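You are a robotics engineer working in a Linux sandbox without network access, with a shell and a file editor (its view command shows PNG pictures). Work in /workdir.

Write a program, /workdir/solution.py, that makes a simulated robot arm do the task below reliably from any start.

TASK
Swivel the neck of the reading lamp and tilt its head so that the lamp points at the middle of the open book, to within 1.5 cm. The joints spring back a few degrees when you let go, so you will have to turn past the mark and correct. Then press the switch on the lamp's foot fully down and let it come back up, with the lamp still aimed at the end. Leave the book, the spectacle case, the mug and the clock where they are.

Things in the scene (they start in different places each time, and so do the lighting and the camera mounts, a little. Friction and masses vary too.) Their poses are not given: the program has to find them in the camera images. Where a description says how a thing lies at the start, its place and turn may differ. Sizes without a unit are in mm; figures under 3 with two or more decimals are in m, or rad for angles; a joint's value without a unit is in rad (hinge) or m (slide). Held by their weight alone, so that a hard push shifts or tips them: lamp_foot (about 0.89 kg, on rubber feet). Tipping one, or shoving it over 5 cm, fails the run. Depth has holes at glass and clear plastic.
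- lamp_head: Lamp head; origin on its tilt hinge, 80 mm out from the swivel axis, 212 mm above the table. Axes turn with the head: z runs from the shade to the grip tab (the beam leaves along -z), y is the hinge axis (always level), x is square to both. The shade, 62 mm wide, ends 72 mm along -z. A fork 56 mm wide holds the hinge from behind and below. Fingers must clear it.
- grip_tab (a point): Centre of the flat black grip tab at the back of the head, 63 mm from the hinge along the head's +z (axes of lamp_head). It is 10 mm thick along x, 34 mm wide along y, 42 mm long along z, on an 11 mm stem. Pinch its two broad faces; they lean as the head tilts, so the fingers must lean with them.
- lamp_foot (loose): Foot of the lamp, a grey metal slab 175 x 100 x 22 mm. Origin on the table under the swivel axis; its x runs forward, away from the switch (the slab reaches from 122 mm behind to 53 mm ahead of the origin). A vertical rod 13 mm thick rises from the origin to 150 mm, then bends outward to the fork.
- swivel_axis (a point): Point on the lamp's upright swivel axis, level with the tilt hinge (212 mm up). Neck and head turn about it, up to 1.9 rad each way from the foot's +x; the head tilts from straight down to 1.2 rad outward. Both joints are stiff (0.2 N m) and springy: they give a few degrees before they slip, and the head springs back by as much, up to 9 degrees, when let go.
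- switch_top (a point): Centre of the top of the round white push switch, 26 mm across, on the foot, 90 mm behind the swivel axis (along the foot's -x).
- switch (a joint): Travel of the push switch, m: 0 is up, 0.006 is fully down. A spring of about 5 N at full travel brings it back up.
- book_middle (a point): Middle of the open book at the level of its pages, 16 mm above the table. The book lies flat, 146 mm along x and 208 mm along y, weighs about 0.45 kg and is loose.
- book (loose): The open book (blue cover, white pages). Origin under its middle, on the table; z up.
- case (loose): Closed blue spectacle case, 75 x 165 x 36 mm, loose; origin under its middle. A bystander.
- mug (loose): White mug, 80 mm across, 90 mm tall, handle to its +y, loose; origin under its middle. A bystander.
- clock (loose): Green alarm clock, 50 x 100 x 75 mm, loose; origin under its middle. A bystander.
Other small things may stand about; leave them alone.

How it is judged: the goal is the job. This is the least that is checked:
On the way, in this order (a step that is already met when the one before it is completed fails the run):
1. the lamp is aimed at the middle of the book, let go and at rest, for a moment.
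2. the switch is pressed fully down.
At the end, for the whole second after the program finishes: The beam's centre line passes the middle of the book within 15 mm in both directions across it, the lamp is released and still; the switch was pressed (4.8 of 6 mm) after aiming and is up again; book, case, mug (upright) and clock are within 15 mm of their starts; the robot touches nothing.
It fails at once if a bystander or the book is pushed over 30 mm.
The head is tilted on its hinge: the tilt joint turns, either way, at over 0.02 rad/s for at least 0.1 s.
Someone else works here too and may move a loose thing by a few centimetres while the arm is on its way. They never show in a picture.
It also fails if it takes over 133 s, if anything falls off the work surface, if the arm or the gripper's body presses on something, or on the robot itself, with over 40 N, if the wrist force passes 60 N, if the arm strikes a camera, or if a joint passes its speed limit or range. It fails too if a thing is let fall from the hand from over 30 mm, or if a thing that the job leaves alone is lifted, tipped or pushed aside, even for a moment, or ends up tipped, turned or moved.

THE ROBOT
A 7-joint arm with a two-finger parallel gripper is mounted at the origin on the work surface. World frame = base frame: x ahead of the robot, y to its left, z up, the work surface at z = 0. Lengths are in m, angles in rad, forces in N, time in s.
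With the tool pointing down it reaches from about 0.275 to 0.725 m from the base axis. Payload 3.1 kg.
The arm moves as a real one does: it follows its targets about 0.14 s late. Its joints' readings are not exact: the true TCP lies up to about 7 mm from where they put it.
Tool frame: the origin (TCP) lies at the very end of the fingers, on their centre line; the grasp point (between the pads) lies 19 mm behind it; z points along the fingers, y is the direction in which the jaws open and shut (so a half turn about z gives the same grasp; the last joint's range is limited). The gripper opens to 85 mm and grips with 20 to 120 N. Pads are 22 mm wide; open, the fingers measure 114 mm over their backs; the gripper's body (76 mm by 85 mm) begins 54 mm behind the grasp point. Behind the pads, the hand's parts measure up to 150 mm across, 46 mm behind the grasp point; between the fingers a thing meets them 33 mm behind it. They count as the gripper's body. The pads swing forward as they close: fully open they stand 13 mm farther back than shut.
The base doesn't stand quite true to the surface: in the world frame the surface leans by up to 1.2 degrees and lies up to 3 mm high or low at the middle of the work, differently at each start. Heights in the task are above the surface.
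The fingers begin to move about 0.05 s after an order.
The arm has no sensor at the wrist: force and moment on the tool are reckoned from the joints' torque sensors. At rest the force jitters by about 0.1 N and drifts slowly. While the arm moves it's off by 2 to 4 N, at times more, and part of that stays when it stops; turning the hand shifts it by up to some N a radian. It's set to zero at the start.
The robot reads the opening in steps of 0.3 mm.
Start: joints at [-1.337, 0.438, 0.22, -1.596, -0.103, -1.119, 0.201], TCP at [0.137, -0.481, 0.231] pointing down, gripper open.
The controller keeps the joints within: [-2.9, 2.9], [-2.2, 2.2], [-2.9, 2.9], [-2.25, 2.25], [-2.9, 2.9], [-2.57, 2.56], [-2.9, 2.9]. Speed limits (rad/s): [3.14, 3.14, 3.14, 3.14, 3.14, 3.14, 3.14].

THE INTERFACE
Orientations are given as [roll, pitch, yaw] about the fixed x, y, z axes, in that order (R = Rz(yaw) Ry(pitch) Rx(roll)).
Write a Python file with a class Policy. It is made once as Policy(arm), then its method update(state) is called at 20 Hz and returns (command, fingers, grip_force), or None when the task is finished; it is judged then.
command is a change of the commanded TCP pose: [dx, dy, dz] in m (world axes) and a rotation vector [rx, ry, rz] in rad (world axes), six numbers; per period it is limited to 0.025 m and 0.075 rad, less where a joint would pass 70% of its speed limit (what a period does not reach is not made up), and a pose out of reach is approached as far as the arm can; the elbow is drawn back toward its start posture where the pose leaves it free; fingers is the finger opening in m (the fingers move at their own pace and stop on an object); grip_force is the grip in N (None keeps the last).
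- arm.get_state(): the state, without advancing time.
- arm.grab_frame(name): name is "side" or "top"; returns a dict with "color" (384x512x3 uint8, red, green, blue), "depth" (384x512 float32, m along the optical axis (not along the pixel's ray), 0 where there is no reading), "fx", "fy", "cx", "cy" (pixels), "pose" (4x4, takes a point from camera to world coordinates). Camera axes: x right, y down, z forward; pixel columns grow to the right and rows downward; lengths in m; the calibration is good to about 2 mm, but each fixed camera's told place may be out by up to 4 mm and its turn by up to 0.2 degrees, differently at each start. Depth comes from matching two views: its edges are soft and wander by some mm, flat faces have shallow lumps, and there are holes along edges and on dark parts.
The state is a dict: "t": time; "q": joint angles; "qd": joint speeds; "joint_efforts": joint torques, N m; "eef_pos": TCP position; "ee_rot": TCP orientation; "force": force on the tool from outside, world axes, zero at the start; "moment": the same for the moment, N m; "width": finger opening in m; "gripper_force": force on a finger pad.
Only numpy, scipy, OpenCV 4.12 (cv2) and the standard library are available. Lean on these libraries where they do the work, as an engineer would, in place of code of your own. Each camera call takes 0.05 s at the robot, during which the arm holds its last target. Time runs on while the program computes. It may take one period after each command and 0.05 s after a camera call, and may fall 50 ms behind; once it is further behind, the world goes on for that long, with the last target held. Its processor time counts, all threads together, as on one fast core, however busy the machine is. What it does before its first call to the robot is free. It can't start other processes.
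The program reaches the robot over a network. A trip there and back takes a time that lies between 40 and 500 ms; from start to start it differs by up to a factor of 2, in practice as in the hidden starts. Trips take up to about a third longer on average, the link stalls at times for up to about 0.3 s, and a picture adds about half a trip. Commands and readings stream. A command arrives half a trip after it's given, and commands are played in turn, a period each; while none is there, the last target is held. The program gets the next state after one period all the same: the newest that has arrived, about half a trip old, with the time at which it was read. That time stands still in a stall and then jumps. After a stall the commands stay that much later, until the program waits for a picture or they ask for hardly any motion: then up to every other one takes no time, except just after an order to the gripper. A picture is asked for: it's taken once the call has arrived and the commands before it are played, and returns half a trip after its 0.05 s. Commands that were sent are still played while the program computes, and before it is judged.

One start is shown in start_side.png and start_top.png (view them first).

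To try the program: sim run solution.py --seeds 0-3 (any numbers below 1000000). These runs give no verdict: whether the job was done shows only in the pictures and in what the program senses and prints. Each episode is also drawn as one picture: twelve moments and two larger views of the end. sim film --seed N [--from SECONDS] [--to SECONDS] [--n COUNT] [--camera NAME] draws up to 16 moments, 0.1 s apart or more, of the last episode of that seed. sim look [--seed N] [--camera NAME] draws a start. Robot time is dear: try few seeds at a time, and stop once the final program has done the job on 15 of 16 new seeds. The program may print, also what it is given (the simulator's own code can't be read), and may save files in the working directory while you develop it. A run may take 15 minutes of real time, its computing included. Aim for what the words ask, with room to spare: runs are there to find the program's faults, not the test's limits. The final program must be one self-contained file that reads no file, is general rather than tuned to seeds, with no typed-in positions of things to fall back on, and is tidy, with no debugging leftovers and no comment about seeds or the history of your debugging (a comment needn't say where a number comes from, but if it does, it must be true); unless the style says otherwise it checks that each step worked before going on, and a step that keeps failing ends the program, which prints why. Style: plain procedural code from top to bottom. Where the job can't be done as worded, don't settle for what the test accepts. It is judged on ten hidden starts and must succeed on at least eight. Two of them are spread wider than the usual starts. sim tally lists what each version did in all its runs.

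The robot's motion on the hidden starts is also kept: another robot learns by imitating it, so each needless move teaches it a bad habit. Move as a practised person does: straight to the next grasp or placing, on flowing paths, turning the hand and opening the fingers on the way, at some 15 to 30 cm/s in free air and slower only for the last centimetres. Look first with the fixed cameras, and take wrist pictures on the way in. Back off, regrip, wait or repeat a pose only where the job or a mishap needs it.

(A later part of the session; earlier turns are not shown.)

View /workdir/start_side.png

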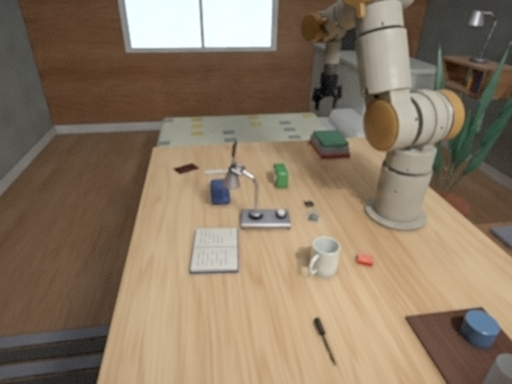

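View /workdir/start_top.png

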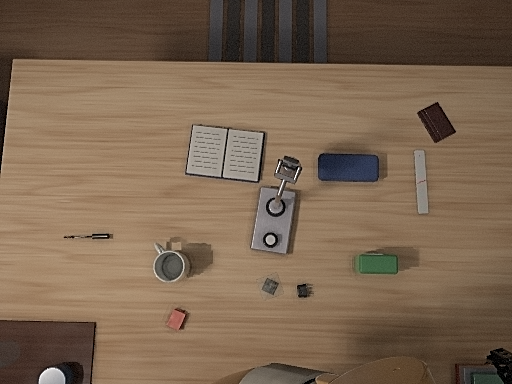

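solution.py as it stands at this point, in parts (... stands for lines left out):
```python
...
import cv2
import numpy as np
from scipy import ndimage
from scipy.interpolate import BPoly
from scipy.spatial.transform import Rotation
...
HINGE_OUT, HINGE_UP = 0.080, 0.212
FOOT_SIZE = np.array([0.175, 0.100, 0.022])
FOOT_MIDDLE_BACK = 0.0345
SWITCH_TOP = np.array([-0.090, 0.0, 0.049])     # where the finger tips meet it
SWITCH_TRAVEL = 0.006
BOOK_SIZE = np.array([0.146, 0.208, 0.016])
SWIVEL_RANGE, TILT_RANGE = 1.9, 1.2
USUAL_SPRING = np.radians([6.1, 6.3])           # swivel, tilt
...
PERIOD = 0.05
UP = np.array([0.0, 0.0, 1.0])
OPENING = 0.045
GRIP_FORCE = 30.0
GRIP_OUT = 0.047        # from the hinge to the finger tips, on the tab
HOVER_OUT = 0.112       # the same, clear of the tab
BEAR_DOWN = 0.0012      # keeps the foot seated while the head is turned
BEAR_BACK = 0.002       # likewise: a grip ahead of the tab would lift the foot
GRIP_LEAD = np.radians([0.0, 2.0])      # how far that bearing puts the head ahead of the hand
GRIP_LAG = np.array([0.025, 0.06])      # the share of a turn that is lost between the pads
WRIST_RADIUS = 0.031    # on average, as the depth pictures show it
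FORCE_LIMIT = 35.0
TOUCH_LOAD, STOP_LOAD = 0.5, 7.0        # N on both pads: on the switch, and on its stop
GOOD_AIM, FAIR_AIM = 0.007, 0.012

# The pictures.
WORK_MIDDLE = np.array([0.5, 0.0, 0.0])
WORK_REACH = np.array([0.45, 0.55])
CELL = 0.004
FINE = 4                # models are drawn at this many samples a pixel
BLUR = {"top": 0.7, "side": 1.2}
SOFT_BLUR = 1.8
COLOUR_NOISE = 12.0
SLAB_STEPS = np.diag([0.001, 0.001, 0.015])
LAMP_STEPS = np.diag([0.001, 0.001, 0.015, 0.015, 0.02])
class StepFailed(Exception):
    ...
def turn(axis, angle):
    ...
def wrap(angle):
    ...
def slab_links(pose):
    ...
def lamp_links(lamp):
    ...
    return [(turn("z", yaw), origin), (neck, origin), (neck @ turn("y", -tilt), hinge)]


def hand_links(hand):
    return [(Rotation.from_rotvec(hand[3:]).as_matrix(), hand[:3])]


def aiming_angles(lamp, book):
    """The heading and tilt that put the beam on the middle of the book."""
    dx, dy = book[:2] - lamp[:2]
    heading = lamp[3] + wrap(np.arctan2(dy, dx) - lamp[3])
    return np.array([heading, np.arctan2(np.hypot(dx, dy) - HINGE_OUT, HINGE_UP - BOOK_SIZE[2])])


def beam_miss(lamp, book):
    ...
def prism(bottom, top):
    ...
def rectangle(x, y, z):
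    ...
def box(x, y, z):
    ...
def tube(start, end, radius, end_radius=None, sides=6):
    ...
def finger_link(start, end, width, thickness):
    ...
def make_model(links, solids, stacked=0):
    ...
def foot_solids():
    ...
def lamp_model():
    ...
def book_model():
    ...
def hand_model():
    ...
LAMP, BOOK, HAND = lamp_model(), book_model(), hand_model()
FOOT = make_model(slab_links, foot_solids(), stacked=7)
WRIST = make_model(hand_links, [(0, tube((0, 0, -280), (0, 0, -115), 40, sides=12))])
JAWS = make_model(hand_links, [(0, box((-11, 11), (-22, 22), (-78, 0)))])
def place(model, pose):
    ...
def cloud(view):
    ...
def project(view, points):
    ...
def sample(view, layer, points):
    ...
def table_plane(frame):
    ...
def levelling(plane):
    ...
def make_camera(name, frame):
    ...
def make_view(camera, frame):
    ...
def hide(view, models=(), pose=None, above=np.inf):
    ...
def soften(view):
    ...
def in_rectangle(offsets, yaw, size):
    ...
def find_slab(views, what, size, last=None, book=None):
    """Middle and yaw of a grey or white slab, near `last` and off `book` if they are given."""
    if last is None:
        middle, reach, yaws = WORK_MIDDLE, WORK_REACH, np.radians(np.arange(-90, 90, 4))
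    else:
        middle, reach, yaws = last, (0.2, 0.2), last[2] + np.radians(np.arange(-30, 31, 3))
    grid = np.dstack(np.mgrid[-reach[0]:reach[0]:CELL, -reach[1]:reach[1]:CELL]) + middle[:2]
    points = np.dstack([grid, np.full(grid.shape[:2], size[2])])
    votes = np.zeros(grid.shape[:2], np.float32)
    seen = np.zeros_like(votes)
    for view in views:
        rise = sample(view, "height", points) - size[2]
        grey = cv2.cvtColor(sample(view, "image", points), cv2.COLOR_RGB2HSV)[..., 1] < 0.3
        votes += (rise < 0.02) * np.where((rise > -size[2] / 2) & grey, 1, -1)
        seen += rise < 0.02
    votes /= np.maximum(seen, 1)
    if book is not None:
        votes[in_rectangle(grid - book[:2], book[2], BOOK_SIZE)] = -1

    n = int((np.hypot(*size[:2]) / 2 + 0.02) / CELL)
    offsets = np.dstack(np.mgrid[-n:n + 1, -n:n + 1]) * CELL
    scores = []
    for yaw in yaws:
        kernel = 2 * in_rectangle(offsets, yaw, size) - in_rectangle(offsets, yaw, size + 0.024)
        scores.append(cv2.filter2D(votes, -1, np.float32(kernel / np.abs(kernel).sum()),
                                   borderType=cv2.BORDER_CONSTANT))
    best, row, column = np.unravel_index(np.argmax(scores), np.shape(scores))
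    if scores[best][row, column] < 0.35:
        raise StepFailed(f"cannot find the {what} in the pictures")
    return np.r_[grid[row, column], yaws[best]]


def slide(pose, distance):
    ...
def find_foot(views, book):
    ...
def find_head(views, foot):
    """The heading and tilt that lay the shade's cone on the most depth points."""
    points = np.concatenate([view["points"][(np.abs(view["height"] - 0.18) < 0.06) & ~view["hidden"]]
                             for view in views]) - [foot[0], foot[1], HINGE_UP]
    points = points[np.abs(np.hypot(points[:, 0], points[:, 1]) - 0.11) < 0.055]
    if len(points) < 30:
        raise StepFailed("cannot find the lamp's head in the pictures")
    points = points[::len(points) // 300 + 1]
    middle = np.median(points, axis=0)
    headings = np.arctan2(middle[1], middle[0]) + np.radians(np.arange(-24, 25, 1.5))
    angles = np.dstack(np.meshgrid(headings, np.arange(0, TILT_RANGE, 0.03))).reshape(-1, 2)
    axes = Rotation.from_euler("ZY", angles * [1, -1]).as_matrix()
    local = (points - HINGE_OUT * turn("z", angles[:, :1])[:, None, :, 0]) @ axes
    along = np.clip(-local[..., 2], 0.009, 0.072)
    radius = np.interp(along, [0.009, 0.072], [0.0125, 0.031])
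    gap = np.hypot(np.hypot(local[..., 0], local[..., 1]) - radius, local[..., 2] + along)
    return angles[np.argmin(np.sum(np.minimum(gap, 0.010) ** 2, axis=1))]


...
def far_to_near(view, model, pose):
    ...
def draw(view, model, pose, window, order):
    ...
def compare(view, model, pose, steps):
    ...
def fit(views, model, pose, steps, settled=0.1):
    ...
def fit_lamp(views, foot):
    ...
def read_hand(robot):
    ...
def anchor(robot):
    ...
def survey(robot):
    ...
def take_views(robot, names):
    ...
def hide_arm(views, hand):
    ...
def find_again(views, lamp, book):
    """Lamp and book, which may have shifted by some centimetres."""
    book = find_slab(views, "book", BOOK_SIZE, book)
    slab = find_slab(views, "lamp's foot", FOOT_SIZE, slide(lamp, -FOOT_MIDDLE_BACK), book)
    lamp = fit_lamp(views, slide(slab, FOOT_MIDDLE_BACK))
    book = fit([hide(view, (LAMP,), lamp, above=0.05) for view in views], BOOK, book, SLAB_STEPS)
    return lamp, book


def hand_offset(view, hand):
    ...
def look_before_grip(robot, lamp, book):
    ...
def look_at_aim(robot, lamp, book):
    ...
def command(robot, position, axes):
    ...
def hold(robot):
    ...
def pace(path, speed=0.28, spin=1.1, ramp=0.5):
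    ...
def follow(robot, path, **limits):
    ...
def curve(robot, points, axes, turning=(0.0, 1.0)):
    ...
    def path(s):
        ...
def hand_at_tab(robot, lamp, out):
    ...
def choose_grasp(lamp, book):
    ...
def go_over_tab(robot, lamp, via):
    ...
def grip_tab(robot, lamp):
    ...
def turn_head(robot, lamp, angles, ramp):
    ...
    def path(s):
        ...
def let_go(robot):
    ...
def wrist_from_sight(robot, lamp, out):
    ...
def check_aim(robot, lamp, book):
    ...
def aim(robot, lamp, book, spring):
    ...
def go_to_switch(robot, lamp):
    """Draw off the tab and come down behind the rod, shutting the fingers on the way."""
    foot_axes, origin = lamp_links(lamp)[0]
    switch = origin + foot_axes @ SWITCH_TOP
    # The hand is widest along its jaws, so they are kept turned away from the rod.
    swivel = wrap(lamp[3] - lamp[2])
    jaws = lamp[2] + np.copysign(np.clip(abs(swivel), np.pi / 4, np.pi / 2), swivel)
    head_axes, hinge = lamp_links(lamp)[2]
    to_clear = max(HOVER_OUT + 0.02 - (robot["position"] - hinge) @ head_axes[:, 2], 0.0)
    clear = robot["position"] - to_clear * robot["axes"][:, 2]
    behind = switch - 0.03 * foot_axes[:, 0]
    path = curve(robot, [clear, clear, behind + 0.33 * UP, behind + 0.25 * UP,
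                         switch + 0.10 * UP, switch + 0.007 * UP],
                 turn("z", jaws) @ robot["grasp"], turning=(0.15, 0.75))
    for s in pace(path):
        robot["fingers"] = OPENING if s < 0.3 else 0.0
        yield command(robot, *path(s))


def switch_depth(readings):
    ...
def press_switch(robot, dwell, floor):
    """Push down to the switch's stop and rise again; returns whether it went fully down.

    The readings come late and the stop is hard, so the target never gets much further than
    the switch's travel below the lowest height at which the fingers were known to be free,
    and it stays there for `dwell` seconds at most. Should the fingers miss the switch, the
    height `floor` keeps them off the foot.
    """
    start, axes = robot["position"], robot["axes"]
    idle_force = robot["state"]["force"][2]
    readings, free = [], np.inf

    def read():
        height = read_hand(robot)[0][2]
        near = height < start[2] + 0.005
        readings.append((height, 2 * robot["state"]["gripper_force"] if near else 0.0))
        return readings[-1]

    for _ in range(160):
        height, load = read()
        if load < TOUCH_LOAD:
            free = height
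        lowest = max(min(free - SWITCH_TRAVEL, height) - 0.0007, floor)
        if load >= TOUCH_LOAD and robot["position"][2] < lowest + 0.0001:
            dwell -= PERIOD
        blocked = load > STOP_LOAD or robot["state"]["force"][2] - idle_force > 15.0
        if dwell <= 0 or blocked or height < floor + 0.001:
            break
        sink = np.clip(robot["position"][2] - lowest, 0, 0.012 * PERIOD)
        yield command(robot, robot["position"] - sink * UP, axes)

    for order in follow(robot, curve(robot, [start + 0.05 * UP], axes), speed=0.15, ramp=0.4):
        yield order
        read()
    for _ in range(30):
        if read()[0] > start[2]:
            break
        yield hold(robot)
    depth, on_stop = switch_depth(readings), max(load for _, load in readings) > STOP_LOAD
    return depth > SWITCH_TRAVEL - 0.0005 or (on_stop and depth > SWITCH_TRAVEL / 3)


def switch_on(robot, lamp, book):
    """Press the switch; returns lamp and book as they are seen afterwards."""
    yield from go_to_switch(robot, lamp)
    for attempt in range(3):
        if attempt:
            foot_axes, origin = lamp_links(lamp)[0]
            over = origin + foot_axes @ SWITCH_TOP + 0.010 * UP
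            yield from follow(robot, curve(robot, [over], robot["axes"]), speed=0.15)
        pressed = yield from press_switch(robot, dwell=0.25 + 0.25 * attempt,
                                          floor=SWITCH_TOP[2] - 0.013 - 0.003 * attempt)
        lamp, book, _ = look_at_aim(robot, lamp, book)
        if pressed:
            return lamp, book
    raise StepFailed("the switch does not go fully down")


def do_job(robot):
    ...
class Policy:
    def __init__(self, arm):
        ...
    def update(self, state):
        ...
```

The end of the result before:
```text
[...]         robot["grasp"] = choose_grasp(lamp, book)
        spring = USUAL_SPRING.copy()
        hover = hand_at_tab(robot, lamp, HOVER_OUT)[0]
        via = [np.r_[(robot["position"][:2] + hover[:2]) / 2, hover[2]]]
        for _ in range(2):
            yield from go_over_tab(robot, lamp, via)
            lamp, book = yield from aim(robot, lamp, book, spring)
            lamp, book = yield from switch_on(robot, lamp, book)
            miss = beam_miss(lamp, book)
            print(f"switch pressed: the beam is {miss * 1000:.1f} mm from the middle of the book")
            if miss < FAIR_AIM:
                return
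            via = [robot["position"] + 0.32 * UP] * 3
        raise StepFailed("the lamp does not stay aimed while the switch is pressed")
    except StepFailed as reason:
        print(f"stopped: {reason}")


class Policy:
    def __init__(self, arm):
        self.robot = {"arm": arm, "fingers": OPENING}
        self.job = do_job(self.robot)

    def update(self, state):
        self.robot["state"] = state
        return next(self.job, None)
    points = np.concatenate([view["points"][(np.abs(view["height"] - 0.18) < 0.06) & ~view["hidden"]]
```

```bash
cd /workdir; python3 - <<'E'
import pickle,glob
S=[s for s in pickle.load(open(glob.glob('data/mis_667*')[0],'rb'))['steps'] if s['tag']=='press_switch']
print(' '.join('%.1f/%.1f'%(s['eef_pos'][2]*1e3,2*s['gripper_force']) for s in S[20:]))
E
```

View /workdir/pics/film_35_15.png

```text
46.6/0.0 46.6/0.0 46.3/0.0 46.2/0.0 46.2/0.0 46.2/0.0 46.1/0.0 46.0/0.0 45.5/0.0 44.8/0.0 44.3/0.0 43.8/0.0 43.4/0.0 42.8/0.0 42.2/0.0 41.6/0.0 40.6/0.0 40.1/0.0 39.8/0.0 39.7/0.0 39.7/0.0 39.7/0.0 39.6/0.0 39.3/0.0 38.9/0.0 38.3/0.0 37.7/0.0 37.1/0.0 36.6/0.0 36.4/0.0 35.9/0.0 35.3/0.0 34.7/0.0 34.2/0.0 33.6/0.3 33.3/0.3 33.1/0.3 33.1/0.3 33.1/0.4 33.0/0.4 32.9/0.7 32.7/1.0 32.3/1.8 31.7/2.6 30.1/2.2 29.7/3.1 29.2/3.6 28.7/4.1 28.2/4.7 27.6/5.1 27.1/11.3 26.9/13.6 26.8/14.3 26.8/14.7 26.8/15.1 26.7/15.5 26.7/15.6 26.7/15.8 26.7/16.0 26.7/16.1 26.8/15.4 26.8/15.1 27.0/11.8 27.5/4.6 30.1/0.8 35.4/0.0 42.2/0.0 45.8/0.0 45.8/0.0
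```

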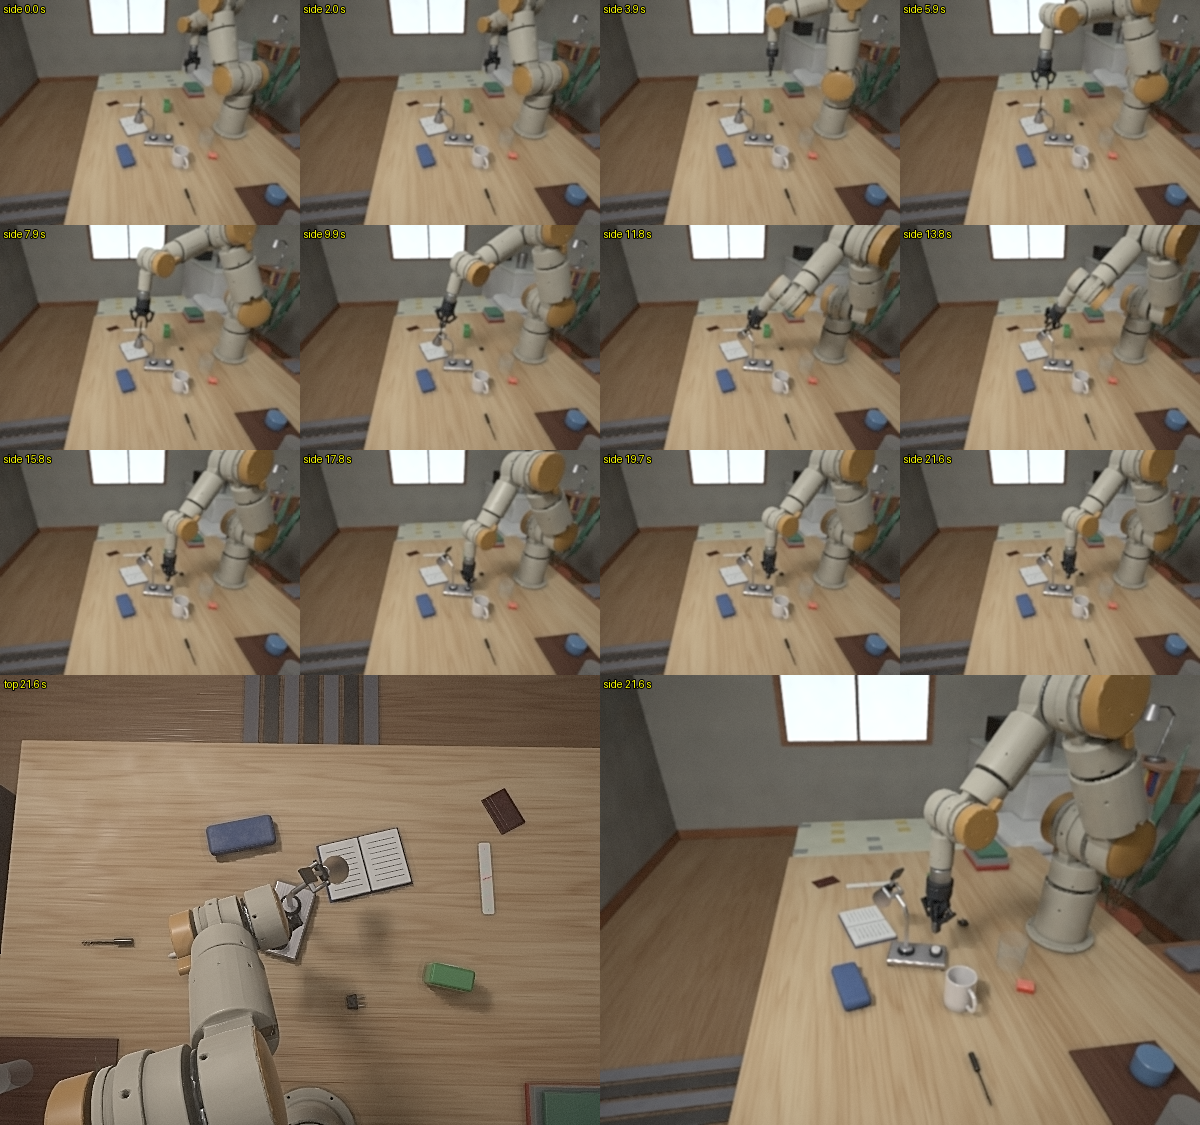

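```bash
cd /workdir; python3 - <<'E'
s=open('solution.py').read()
def rep(a,b):
    global s
    assert s.count(a)==1,a
    s=s.replace(a,b)
rep('def aiming_angles','''def switch_top(lamp):
    axes, origin = lamp_links(lamp)[0]
    return origin + axes @ SWITCH_TOP


def aiming_angles''')
rep('''    foot_axes, origin = lamp_links(lamp)[0]
    switch = origin + foot_axes @ SWITCH_TOP
''','''    (foot_axes, _), _, (head_axes, hinge) = lamp_links(lamp)
    switch = switch_top(lamp)
''')
rep('''    head_axes, hinge = lamp_links(lamp)[2]
    to_clear''','''    to_clear''')
rep('''            foot_axes, origin = lamp_links(lamp)[0]
            over = origin + foot_axes @ SWITCH_TOP + 0.010 * UP
''','''            over = switch_top(lamp) + 0.010 * UP
''')
rep('''        if pressed:
            return lamp, book
''','''        if pressed and np.linalg.norm((robot["position"] - switch_top(lamp))[:2]) < 0.012:
            return lamp, book
        print(f"press {attempt + 1}: the switch did not go fully down")
''')
rep("# how far that bearing puts the head ahead of the hand","# either way, the head ends this much further out")
rep("# the share of a turn that is lost between the pads","# and short by this share of the turn")
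rep('''    and it stays there for `dwell` seconds at most. Should the fingers miss the switch, the
    height `floor` keeps them off the foot.''','''    and once the touch is felt it stays there for only `dwell` seconds. Should the fingers miss
    the switch, the height `floor` keeps them off the foot.''')
rep('''    points = np.concatenate([view["points"][(np.abs(view["height"] - 0.18) < 0.06) & ~view["hidden"]]
                             for view in views]) - [foot[0], foot[1], HINGE_UP]
''','''    points = [view["points"][(np.abs(view["height"] - 0.18) < 0.06) & ~view["hidden"]]
              for view in views]
    points = np.concatenate(points) - [foot[0], foot[1], HINGE_UP]
''')
open('solution.py','w').write(s)
t=s.replace("    if scores[best][row, column] < 0.35:","    print('%s %.2f'%(what[-4:],scores[best][row, column]),end=' ')\n    if scores[best][row, column] < 0.35:").replace("    if len(points) < 30:","    print('n',len(points),end=' | ')\n    if len(points) < 30:")
t+='''
import pickle,glob
class Arm:
    def grab_frame(s,n): return s.p[n]
    def get_state(s): return s.p['st']
for f in glob.glob('data/run_*'):
    P=pickle.load(open(f,'rb'))['pics'];a=Arm();R=dict(arm=a);a.p=P[0];l,b=survey(R)
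    for p in P[1:]: a.p=p;l,b=globals()[p['tag']](R,l,b)[:2]
    print()
'''
open('dev/marg.py','w').write(t)
E
OMP_NUM_THREADS=1 python3 dev/marg.py; sim run dev/mis_b.py --seeds 13
```

```text
book 0.86 foot 0.84 n 326 | book 0.70 foot 0.79 n 321 | book 0.85 foot 0.84 n 642 | book 0.85 foot 0.83 n 674 | book 0.86 foot 0.81 n 859 | 
book 0.78 foot 0.82 n 274 | book 0.70 foot 0.81 n 240 | book 0.78 foot 0.81 n 550 | book 0.82 foot 0.78 n 769 | 
book 0.83 foot 0.81 n 345 | book 0.49 foot 0.82 n 389 | book 0.84 foot 0.82 n 623 | book 0.84 foot 0.83 n 873 | 
book 0.81 foot 0.85 n 325 | book 0.75 foot 0.81 n 318 | book 0.81 foot 0.81 n 679 | book 0.79 foot 0.79 n 830 | 
book 0.78 foot 0.77 n 297 | book 0.84 foot 0.81 n 279 | book 0.79 foot 0.77 n 786 | book 0.81 foot 0.79 n 781 | 
book 0.80 foot 0.83 n 346 | book 0.53 foot 0.79 n 354 | book 0.80 foot 0.82 n 605 | book 0.81 foot 0.79 n 832 | 
book 0.81 foot 0.83 n 353 | book 0.83 foot 0.74 n 302 | book 0.82 foot 0.75 n 992 | book 0.82 foot 0.75 n 949 | 
book 0.85 foot 0.84 n 308 | book 0.65 foot 0.78 n 288 | book 0.81 foot 0.80 n 400 | book 0.81 foot 0.78 n 499 | book 0.82 foot 0.78 n 524 | book 0.86 foot 0.76 n 720 | 
book 0.75 foot 0.76 n 307 | book 0.67 foot 0.78 n 311 | book 0.79 foot 0.82 n 633 | book 0.78 foot 0.83 n 649 | book 0.78 foot 0.80 n 736 | 
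book 0.78 foot 0.82 n 252 | book 0.81 foot 0.75 n 250 | book 0.79 foot 0.79 n 602 | book 0.72 foot 0.78 n 780 | 
book 0.77 foot 0.79 n 281 | book 0.71 foot 0.82 n 271 | book 0.82 foot 0.84 n 518 | book 0.79 foot 0.86 n 563 | book 0.82 foot 0.80 n 677 | 
book 0.83 foot 0.85 n 275 | book 0.88 foot 0.80 n 252 | book 0.82 foot 0.79 n 837 | book 0.83 foot 0.80 n 876 | 
book 0.82 foot 0.80 n 318 | book 0.68 foot 0.77 n 275 | book 0.82 foot 0.82 n 620 | book 0.82 foot 0.78 n 758 | 
book 0.82 foot 0.82 n 387 | book 0.80 foot 0.83 n 368 | book 0.86 foot 0.81 n 662 | book 0.85 foot 0.82 n 810 | 
book 0.82 foot 0.84 n 256 | book 0.86 foot 0.77 n 299 | book 0.84 foot 0.79 n 848 | book 0.84 foot 0.80 n 817 | book 0.84 foot 0.74 n 810 | 
seed 13: ran (31.46 s, 2.32 s of it while the program computed)
  peaks (forces smoothed over 0.04 s; joint_speed as a share of its limit): {'wrist_N': 17.85, 'joint_speed': 0.44}
  printed:
      2.0 survey           [514.7  43.6  -6.9 -17.2  16.4] [667.3 167.3  20.9] mark [39.  30.7] run 0
      6.5 look_before_grip [514.7  43.6  -6.9 -17.2  16.4] [667.3 167.3  20.9] mark [39.  30.7] he [-0.  -3.   9.9] sync [ 0.5 -4.   5.4]
          turn to [46.5 35.9]
          turn to [39.  30.7]
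     15.3 look_at_aim      [519.2  44.9  -7.   38.9  30.7] [667.6 167.6  20.9] mark [39.6 29.9] he [0. 0. 0.] sync [-0.1  0.  -0.1]
    turn 1: the beam is 4.5 mm from the middle of the book
     23.7 look_at_aim      [519.8  44.8  -6.   39.2  30.8] [667.7 167.6  20.9] mark [39.7 29.8] he [0. 0. 0.] sync [ 0.2 -0.2  0.2]
    press 1: the switch did not go fully down
     29.9 look_at_aim      [519.5  44.9  -6.2  39.   30.8] [667.7 167.5  20.9] mark [39.6 29.8] he [0. 0. 0.] sync [-0.1  0.2 -0. ]
    switch pressed: the beam is 4.8 mm from the middle of the book
    go_over_tab 3.0s Fz -1..3 | grip_tab 1.9s Fz -0..3 | turn_head 3.7s Fz -5..12 | check_aim 0.9s Fz -1..13 | go_to_switch 1.8s Fz -2..4 | press_switch 4.5s Fz -0..17 | switch_on 0.8s Fz 1..3 | press_switch 3.1s Fz -0..8 qmax [1.3 0.7 0.6 2.1 0.6 1.1 2.3]
seed 13 drawn, picture: /workdir/pics/film_36_13.png
1 run
```

```bash
cd /workdir; python3 - <<'E'
s=open('solution.py').read()
a='''    book = find_slab(views, "book", BOOK_SIZE, book)
'''
assert s.count(a)==1
s=s.replace(a,'''    try:
        book = find_slab(views, "book", BOOK_SIZE, book)
    except StepFailed:
        if len(views) > 1:      # from the side alone, the lamp may well hide the book
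            raise
''')
open('solution.py','w').write(s)
E
sim run solution.py --seeds 1000-1007 | grep -v printed
```

```text
seed 1000: ran (31.52 s, 1.88 s of it while the program computed)
  peaks (forces smoothed over 0.04 s; joint_speed as a share of its limit): {'wrist_N': 21.24, 'joint_speed': 0.42}
    turn 1: the beam is 8.7 mm from the middle of the book
    turn 2: the beam is 1.9 mm from the middle of the book
    switch pressed: the beam is 2.1 mm from the middle of the book
seed 1001: ran (29.55 s, 2.04 s of it while the program computed)
  peaks (forces smoothed over 0.04 s; joint_speed as a share of its limit): {'wrist_N': 27.87, 'joint_speed': 0.3}
    turn 1: the beam is 7.8 mm from the middle of the book
    turn 2: the beam is 0.9 mm from the middle of the book
    switch pressed: the beam is 1.3 mm from the middle of the book
seed 1002: ran (29.7 s, 2.33 s of it while the program computed)
  peaks (forces smoothed over 0.04 s; joint_speed as a share of its limit): {'wrist_N': 21.33, 'joint_speed': 0.45}
    turn 1: the beam is 14.1 mm from the middle of the book
    turn 2: the beam is 4.0 mm from the middle of the book
    switch pressed: the beam is 3.3 mm from the middle of the book
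seed 1003: ran (24.4 s, 1.96 s of it while the program computed)
  peaks (forces smoothed over 0.04 s; joint_speed as a share of its limit): {'wrist_N': 22.2, 'joint_speed': 0.34}
    turn 1: the beam is 6.8 mm from the middle of the book
    switch pressed: the beam is 6.7 mm from the middle of the book
seed 1004: ran (30.66 s, 2.46 s of it while the program computed)
  peaks (forces smoothed over 0.04 s; joint_speed as a share of its limit): {'wrist_N': 24.73, 'joint_speed': 0.48}
    turn 1: the beam is 18.6 mm from the middle of the book
    turn 2: the beam is 4.3 mm from the middle of the book
    switch pressed: the beam is 5.2 mm from the middle of the book
seed 1005: ran (21.67 s, 1.82 s of it while the program computed)
  peaks (forces smoothed over 0.04 s; joint_speed as a share of its limit): {'wrist_N': 21.73, 'joint_speed': 0.36}
    turn 1: the beam is 2.6 mm from the middle of the book
    switch pressed: the beam is 1.2 mm from the middle of the book
seed 1006: ran (23.71 s, 1.61 s of it while the program computed)
  peaks (forces smoothed over 0.04 s; joint_speed as a share of its limit): {'wrist_N': 25.2, 'joint_speed': 0.39}
    turn 1: the beam is 6.2 mm from the middle of the book
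    switch pressed: the beam is 7.3 mm from the middle of the book
seed 1007: ran (24.0 s, 1.94 s of it while the program computed)
  peaks (forces smoothed over 0.04 s; joint_speed as a share of its limit): {'wrist_N': 24.23, 'joint_speed': 0.39}
    turn 1: the beam is 6.0 mm from the middle of the book
    switch pressed: the beam is 6.3 mm from the middle of the book
seed 1000 drawn, picture: /workdir/pics/film_44_1000.png
seed 1001 drawn, picture: /workdir/pics/film_44_1001.png
seed 1002 drawn, picture: /workdir/pics/film_44_1002.png
seed 1003 drawn, picture: /workdir/pics/film_44_1003.png
seed 1004 drawn, picture: /workdir/pics/film_44_1004.png
seed 1005 drawn, picture: /workdir/pics/film_44_1005.png
seed 1006 drawn, picture: /workdir/pics/film_44_1006.png
seed 1007 drawn, picture: /workdir/pics/film_44_1007.png
8 run
```

```bash
cd /workdir; sim run solution.py --seeds 1008-1015 | grep -v -e printed -e drawn; sim tally; python3 - <<'E'
import cv2,glob,numpy as np
I=[cv2.resize(cv2.imread(glob.glob('pics/film_*_%d.png'%s)[0])[770:1030,130:480],None,fx=1.35,fy=1.35,interpolation=cv2.INTER_CUBIC) for s in range(1000,1016)]
cv2.imwrite('pics/v.png',np.vstack([np.hstack(I[i:i+4]) for i in range(0,16,4)]))
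E
```

View /workdir/pics/v.png

```text
seed 1008: ran (38.14 s, 2.02 s of it while the program computed)
  peaks (forces smoothed over 0.04 s; joint_speed as a share of its limit): {'wrist_N': 31.68, 'joint_speed': 0.38}
    turn 1: the beam is 9.2 mm from the middle of the book
    turn 2: the beam is 8.5 mm from the middle of the book
    turn 3: the beam is 4.2 mm from the middle of the book
    switch pressed: the beam is 4.7 mm from the middle of the book
seed 1009: ran (28.77 s, 2.24 s of it while the program computed)
  peaks (forces smoothed over 0.04 s; joint_speed as a share of its limit): {'wrist_N': 22.5, 'joint_speed': 0.41}
    turn 1: the beam is 9.2 mm from the middle of the book
    turn 2: the beam is 3.9 mm from the middle of the book
    switch pressed: the beam is 4.7 mm from the middle of the book
seed 1010: ran (21.51 s, 1.52 s of it while the program computed)
  peaks (forces smoothed over 0.04 s; joint_speed as a share of its limit): {'wrist_N': 19.76, 'joint_speed': 0.4}
    turn 1: the beam is 6.7 mm from the middle of the book
    switch pressed: the beam is 7.1 mm from the middle of the book
seed 1011: ran (23.47 s, 1.53 s of it while the program computed)
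  peaks (forces smoothed over 0.04 s; joint_speed as a share of its limit): {'wrist_N': 21.43, 'joint_speed': 0.35}
    turn 1: the beam is 6.2 mm from the middle of the book
    switch pressed: the beam is 5.6 mm from the middle of the book
seed 1012: ran (29.82 s, 2.12 s of it while the program computed)
  peaks (forces smoothed over 0.04 s; joint_speed as a share of its limit): {'wrist_N': 26.1, 'joint_speed': 0.37}
    turn 1: the beam is 8.1 mm from the middle of the book
    turn 2: the beam is 5.7 mm from the middle of the book
    switch pressed: the beam is 2.9 mm from the middle of the book
seed 1013: ran (24.85 s, 1.61 s of it while the program computed)
  peaks (forces smoothed over 0.04 s; joint_speed as a share of its limit): {'wrist_N': 18.18, 'joint_speed': 0.35}
    turn 1: the beam is 4.8 mm from the middle of the book
    switch pressed: the beam is 4.9 mm from the middle of the book
seed 1014: ran (23.58 s, 1.79 s of it while the program computed)
  peaks (forces smoothed over 0.04 s; joint_speed as a share of its limit): {'wrist_N': 23.45, 'joint_speed': 0.34}
    turn 1: the beam is 1.1 mm from the middle of the book
    switch pressed: the beam is 9.9 mm from the middle of the book
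seed 1015: ran (30.87 s, 1.79 s of it while the program computed)
  peaks (forces smoothed over 0.04 s; joint_speed as a share of its limit): {'wrist_N': 29.11, 'joint_speed': 0.39}
    turn 1: the beam is 12.7 mm from the middle of the book
    turn 2: the beam is 6.0 mm from the middle of the book
    switch pressed: the beam is 5.5 mm from the middle of the book
8 run
version 1, dev/cap.py: 1 runs, on seeds 0; peak wrist force 0 N, highest fall 0 mm, largest shift of a thing to be left alone 0 mm
version 2, dev/cap.py: 7 runs, on seeds 1-7; peak wrist force 0 N, highest fall 0 mm, largest shift of a thing to be left alone 0 mm
version 3, dev/exp1.py: 1 runs, on seeds 0; peak wrist force 60 N, highest fall 0 mm, largest shift of a thing to be left alone 0 mm
version 4, dev/exp1.py: 2 runs, on seeds 0,3; peak wrist force 15 N, highest fall 0 mm, largest shift of a thing to be left alone 0 mm
version 5, dev/logged.py: 4 runs, on seeds 0-3; peak wrist force 24 N, highest fall 0 mm, largest shift of a thing to be left alone 63 mm
version 6, dev/logged.py: 17 runs, on seeds 1-15; peak wrist force 35 N, highest fall 0 mm, largest shift of a thing to be left alone 1 mm
version 7, dev/mis_a.py: 1 runs, on seeds 14; peak wrist force 34 N, highest fall 0 mm, largest shift of a thing to be left alone 0 mm
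version 8, dev/mis_b.py: 1 runs, on seeds 13; peak wrist force 60 N, highest fall 0 mm, largest shift of a thing to be left alone 0 mm
version 9, dev/mis_b.py: 2 runs, on seeds 13; peak wrist force 18 N, highest fall 0 mm, largest shift of a thing to be left alone 0 mm
version 10, solution.py as it stands: 16 runs, on seeds 1000-1015; peak wrist force 32 N, highest fall 0 mm, largest shift of a thing to be left alone 0 mm
```

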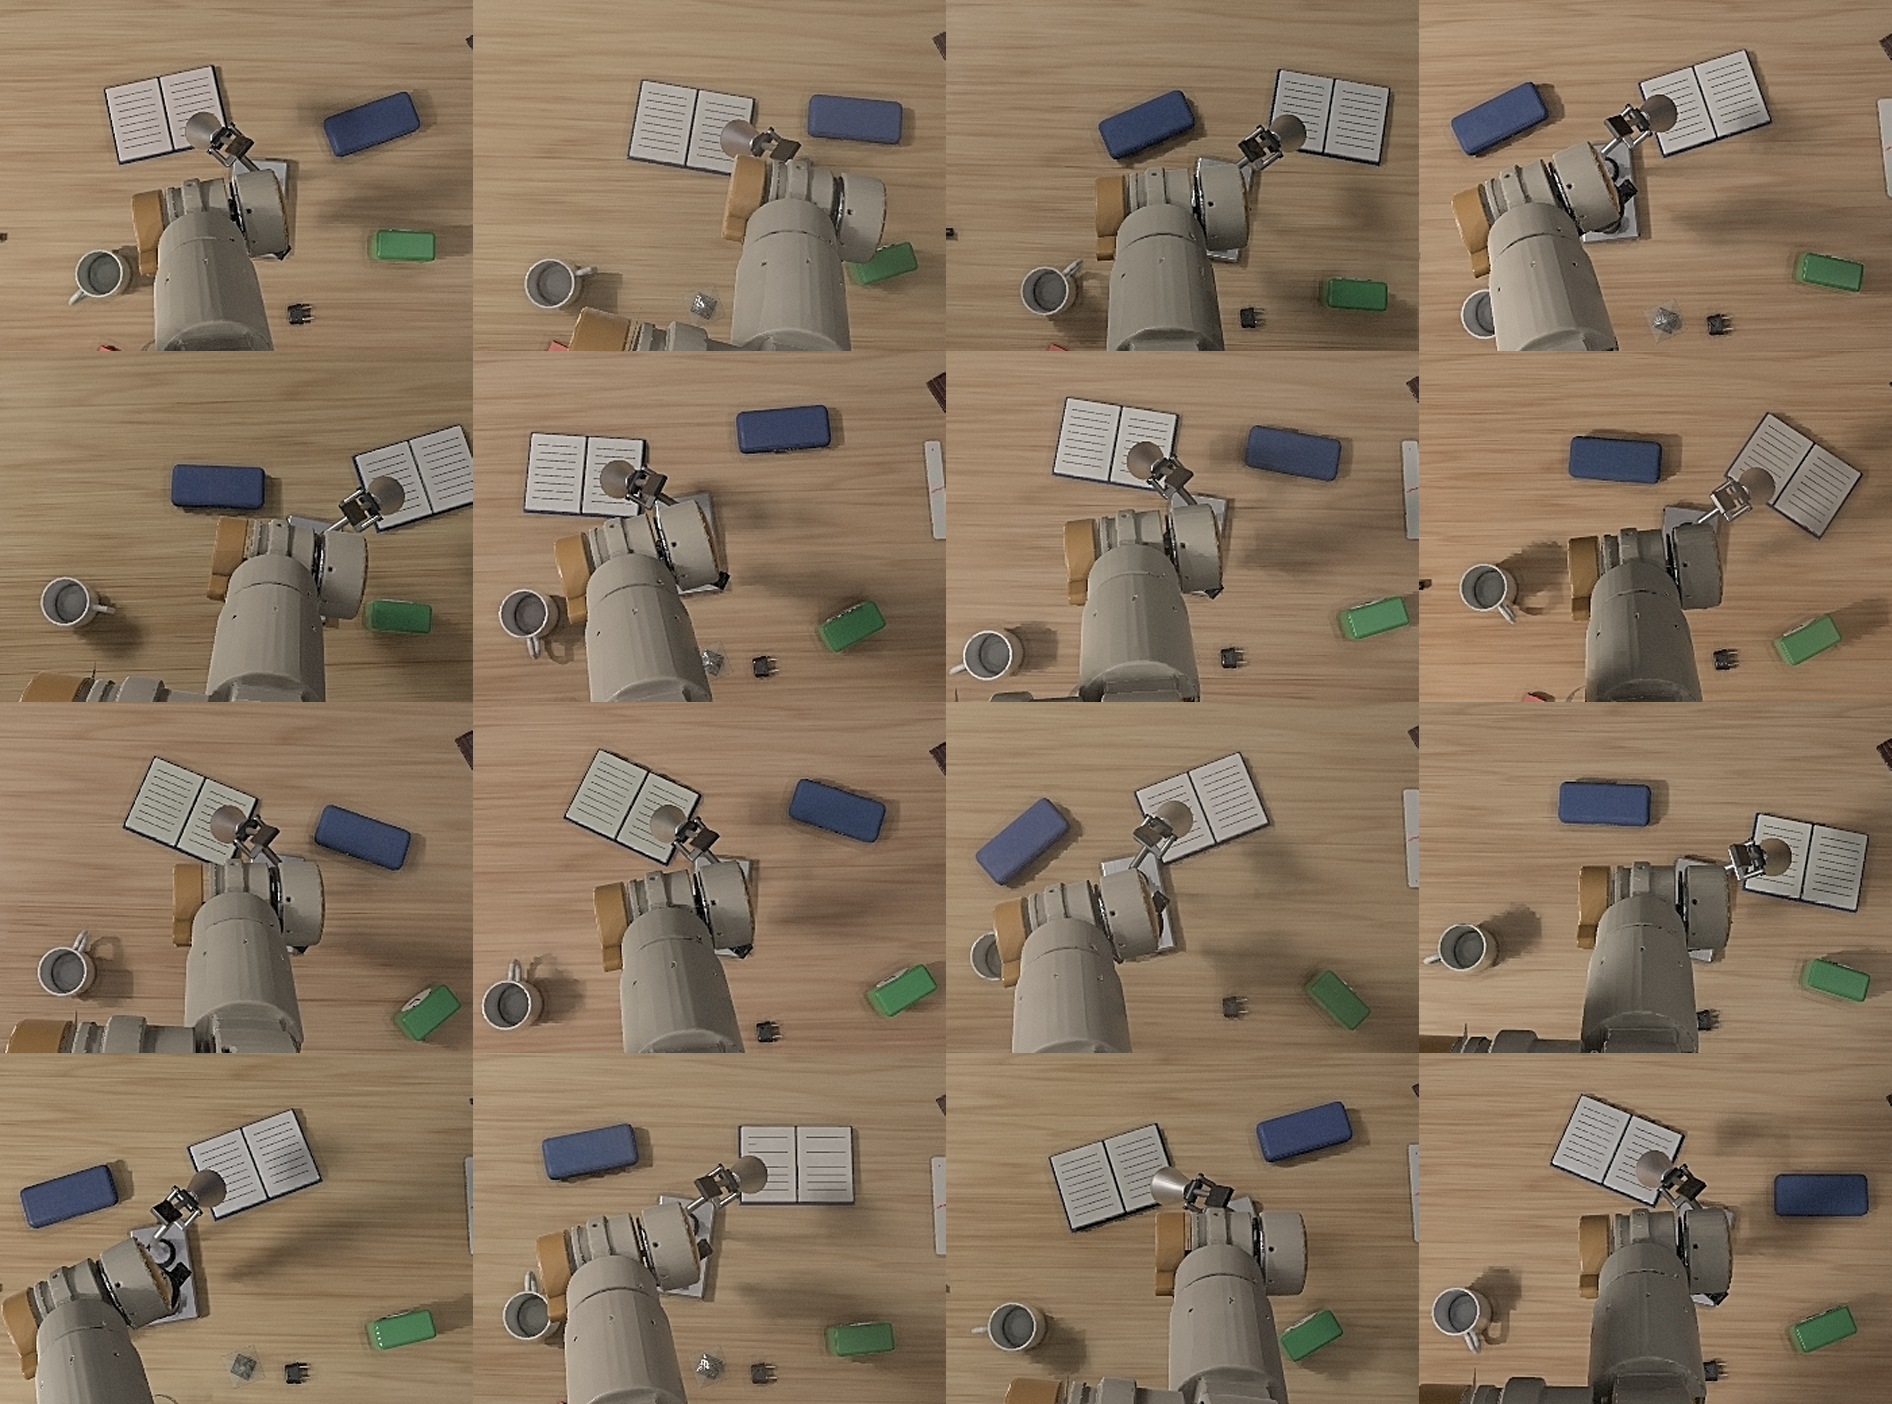

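```bash
cd /workdir; f=$(sim film --seed 1014 --from 14.4 --to 23.2 --n 12 --camera side | awk '{print $2}'); cp $f pics/a.png; f=$(sim film --seed 1014 --from 14.4 --to 23.2 --n 2 --camera top | awk '{print $2}'); cp $f pics/b.png; python3 -c "
import cv2;print(cv2.imread('pics/a.png').shape,cv2.imread('pics/b.png').shape)"
```

View /workdir/pics/a.png

View /workdir/pics/b.png

```text
(675, 1200, 3) (450, 1200, 3)
```

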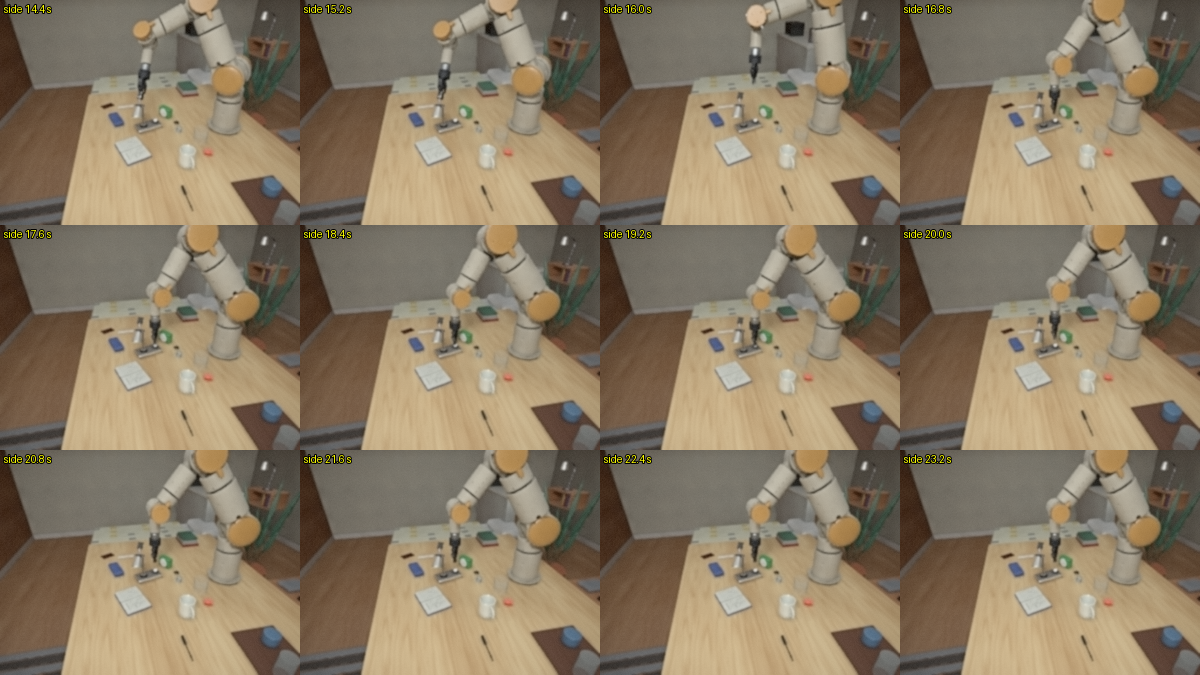

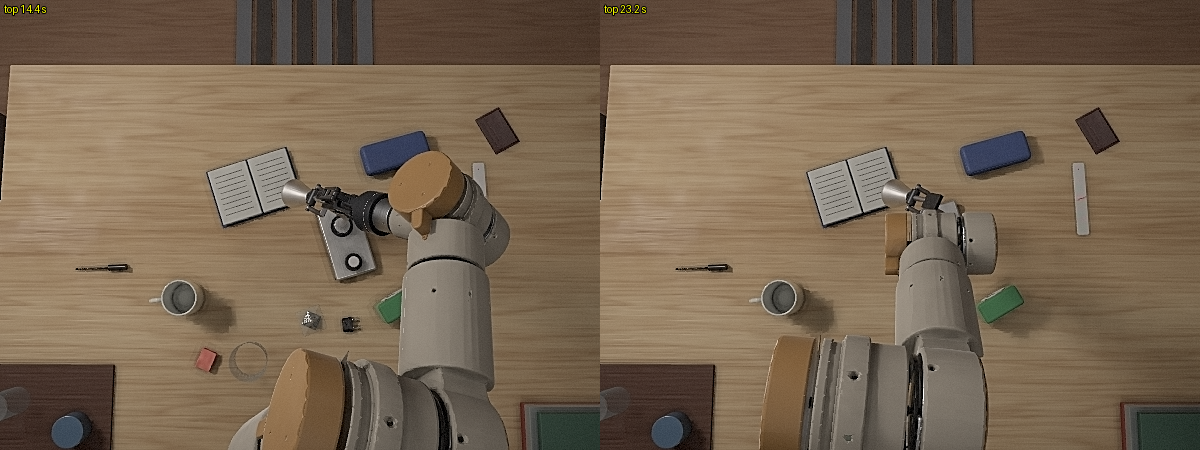

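```bash
cd /workdir; python3 - <<'E'
import cv2,numpy as np
b=cv2.imread('pics/b.png');A=b[165:220,270:345];B=b[165:220,870:945]
g=[cv2.GaussianBlur(cv2.cvtColor(x,cv2.COLOR_BGR2GRAY).astype(np.float32),(0,0),.7)[10:45,8:34] for x in(A,B)]
print(cv2.findTransformECC(g[0],g[1],np.eye(2,3,dtype=np.float32),cv2.MOTION_TRANSLATION))
cv2.imwrite('pics/v.png',cv2.resize(np.hstack([A,B,cv2.convertScaleAbs(cv2.absdiff(A,B),alpha=3)]),None,fx=7,fy=7,interpolation=cv2.INTER_CUBIC))
E
```

View /workdir/pics/v.png

```text
(0.9993191722153704, array([[ 1.        ,  0.        , -0.03021241],
       [ 0.        ,  1.        , -0.02316388]], dtype=float32))
```

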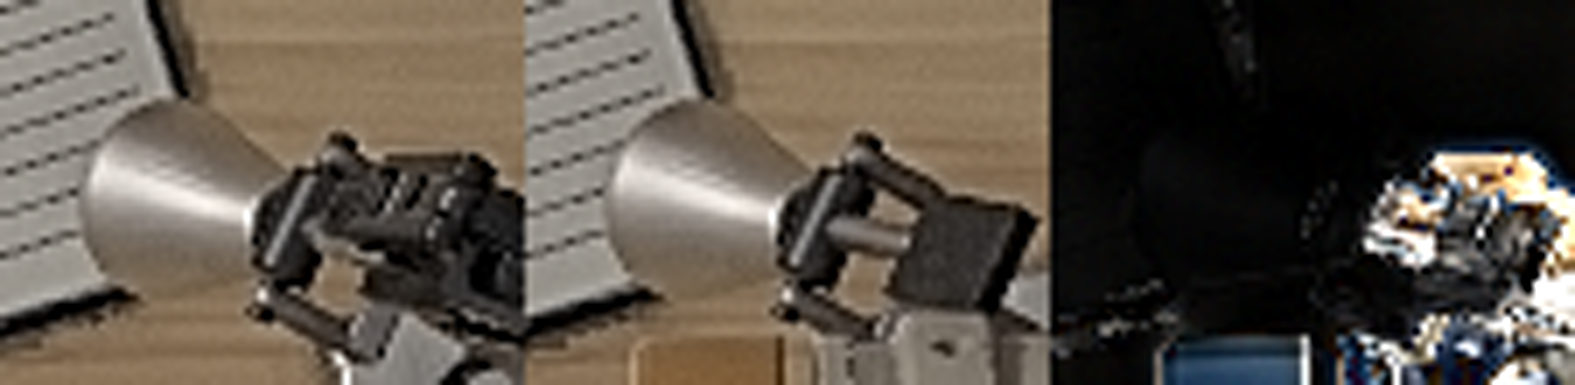

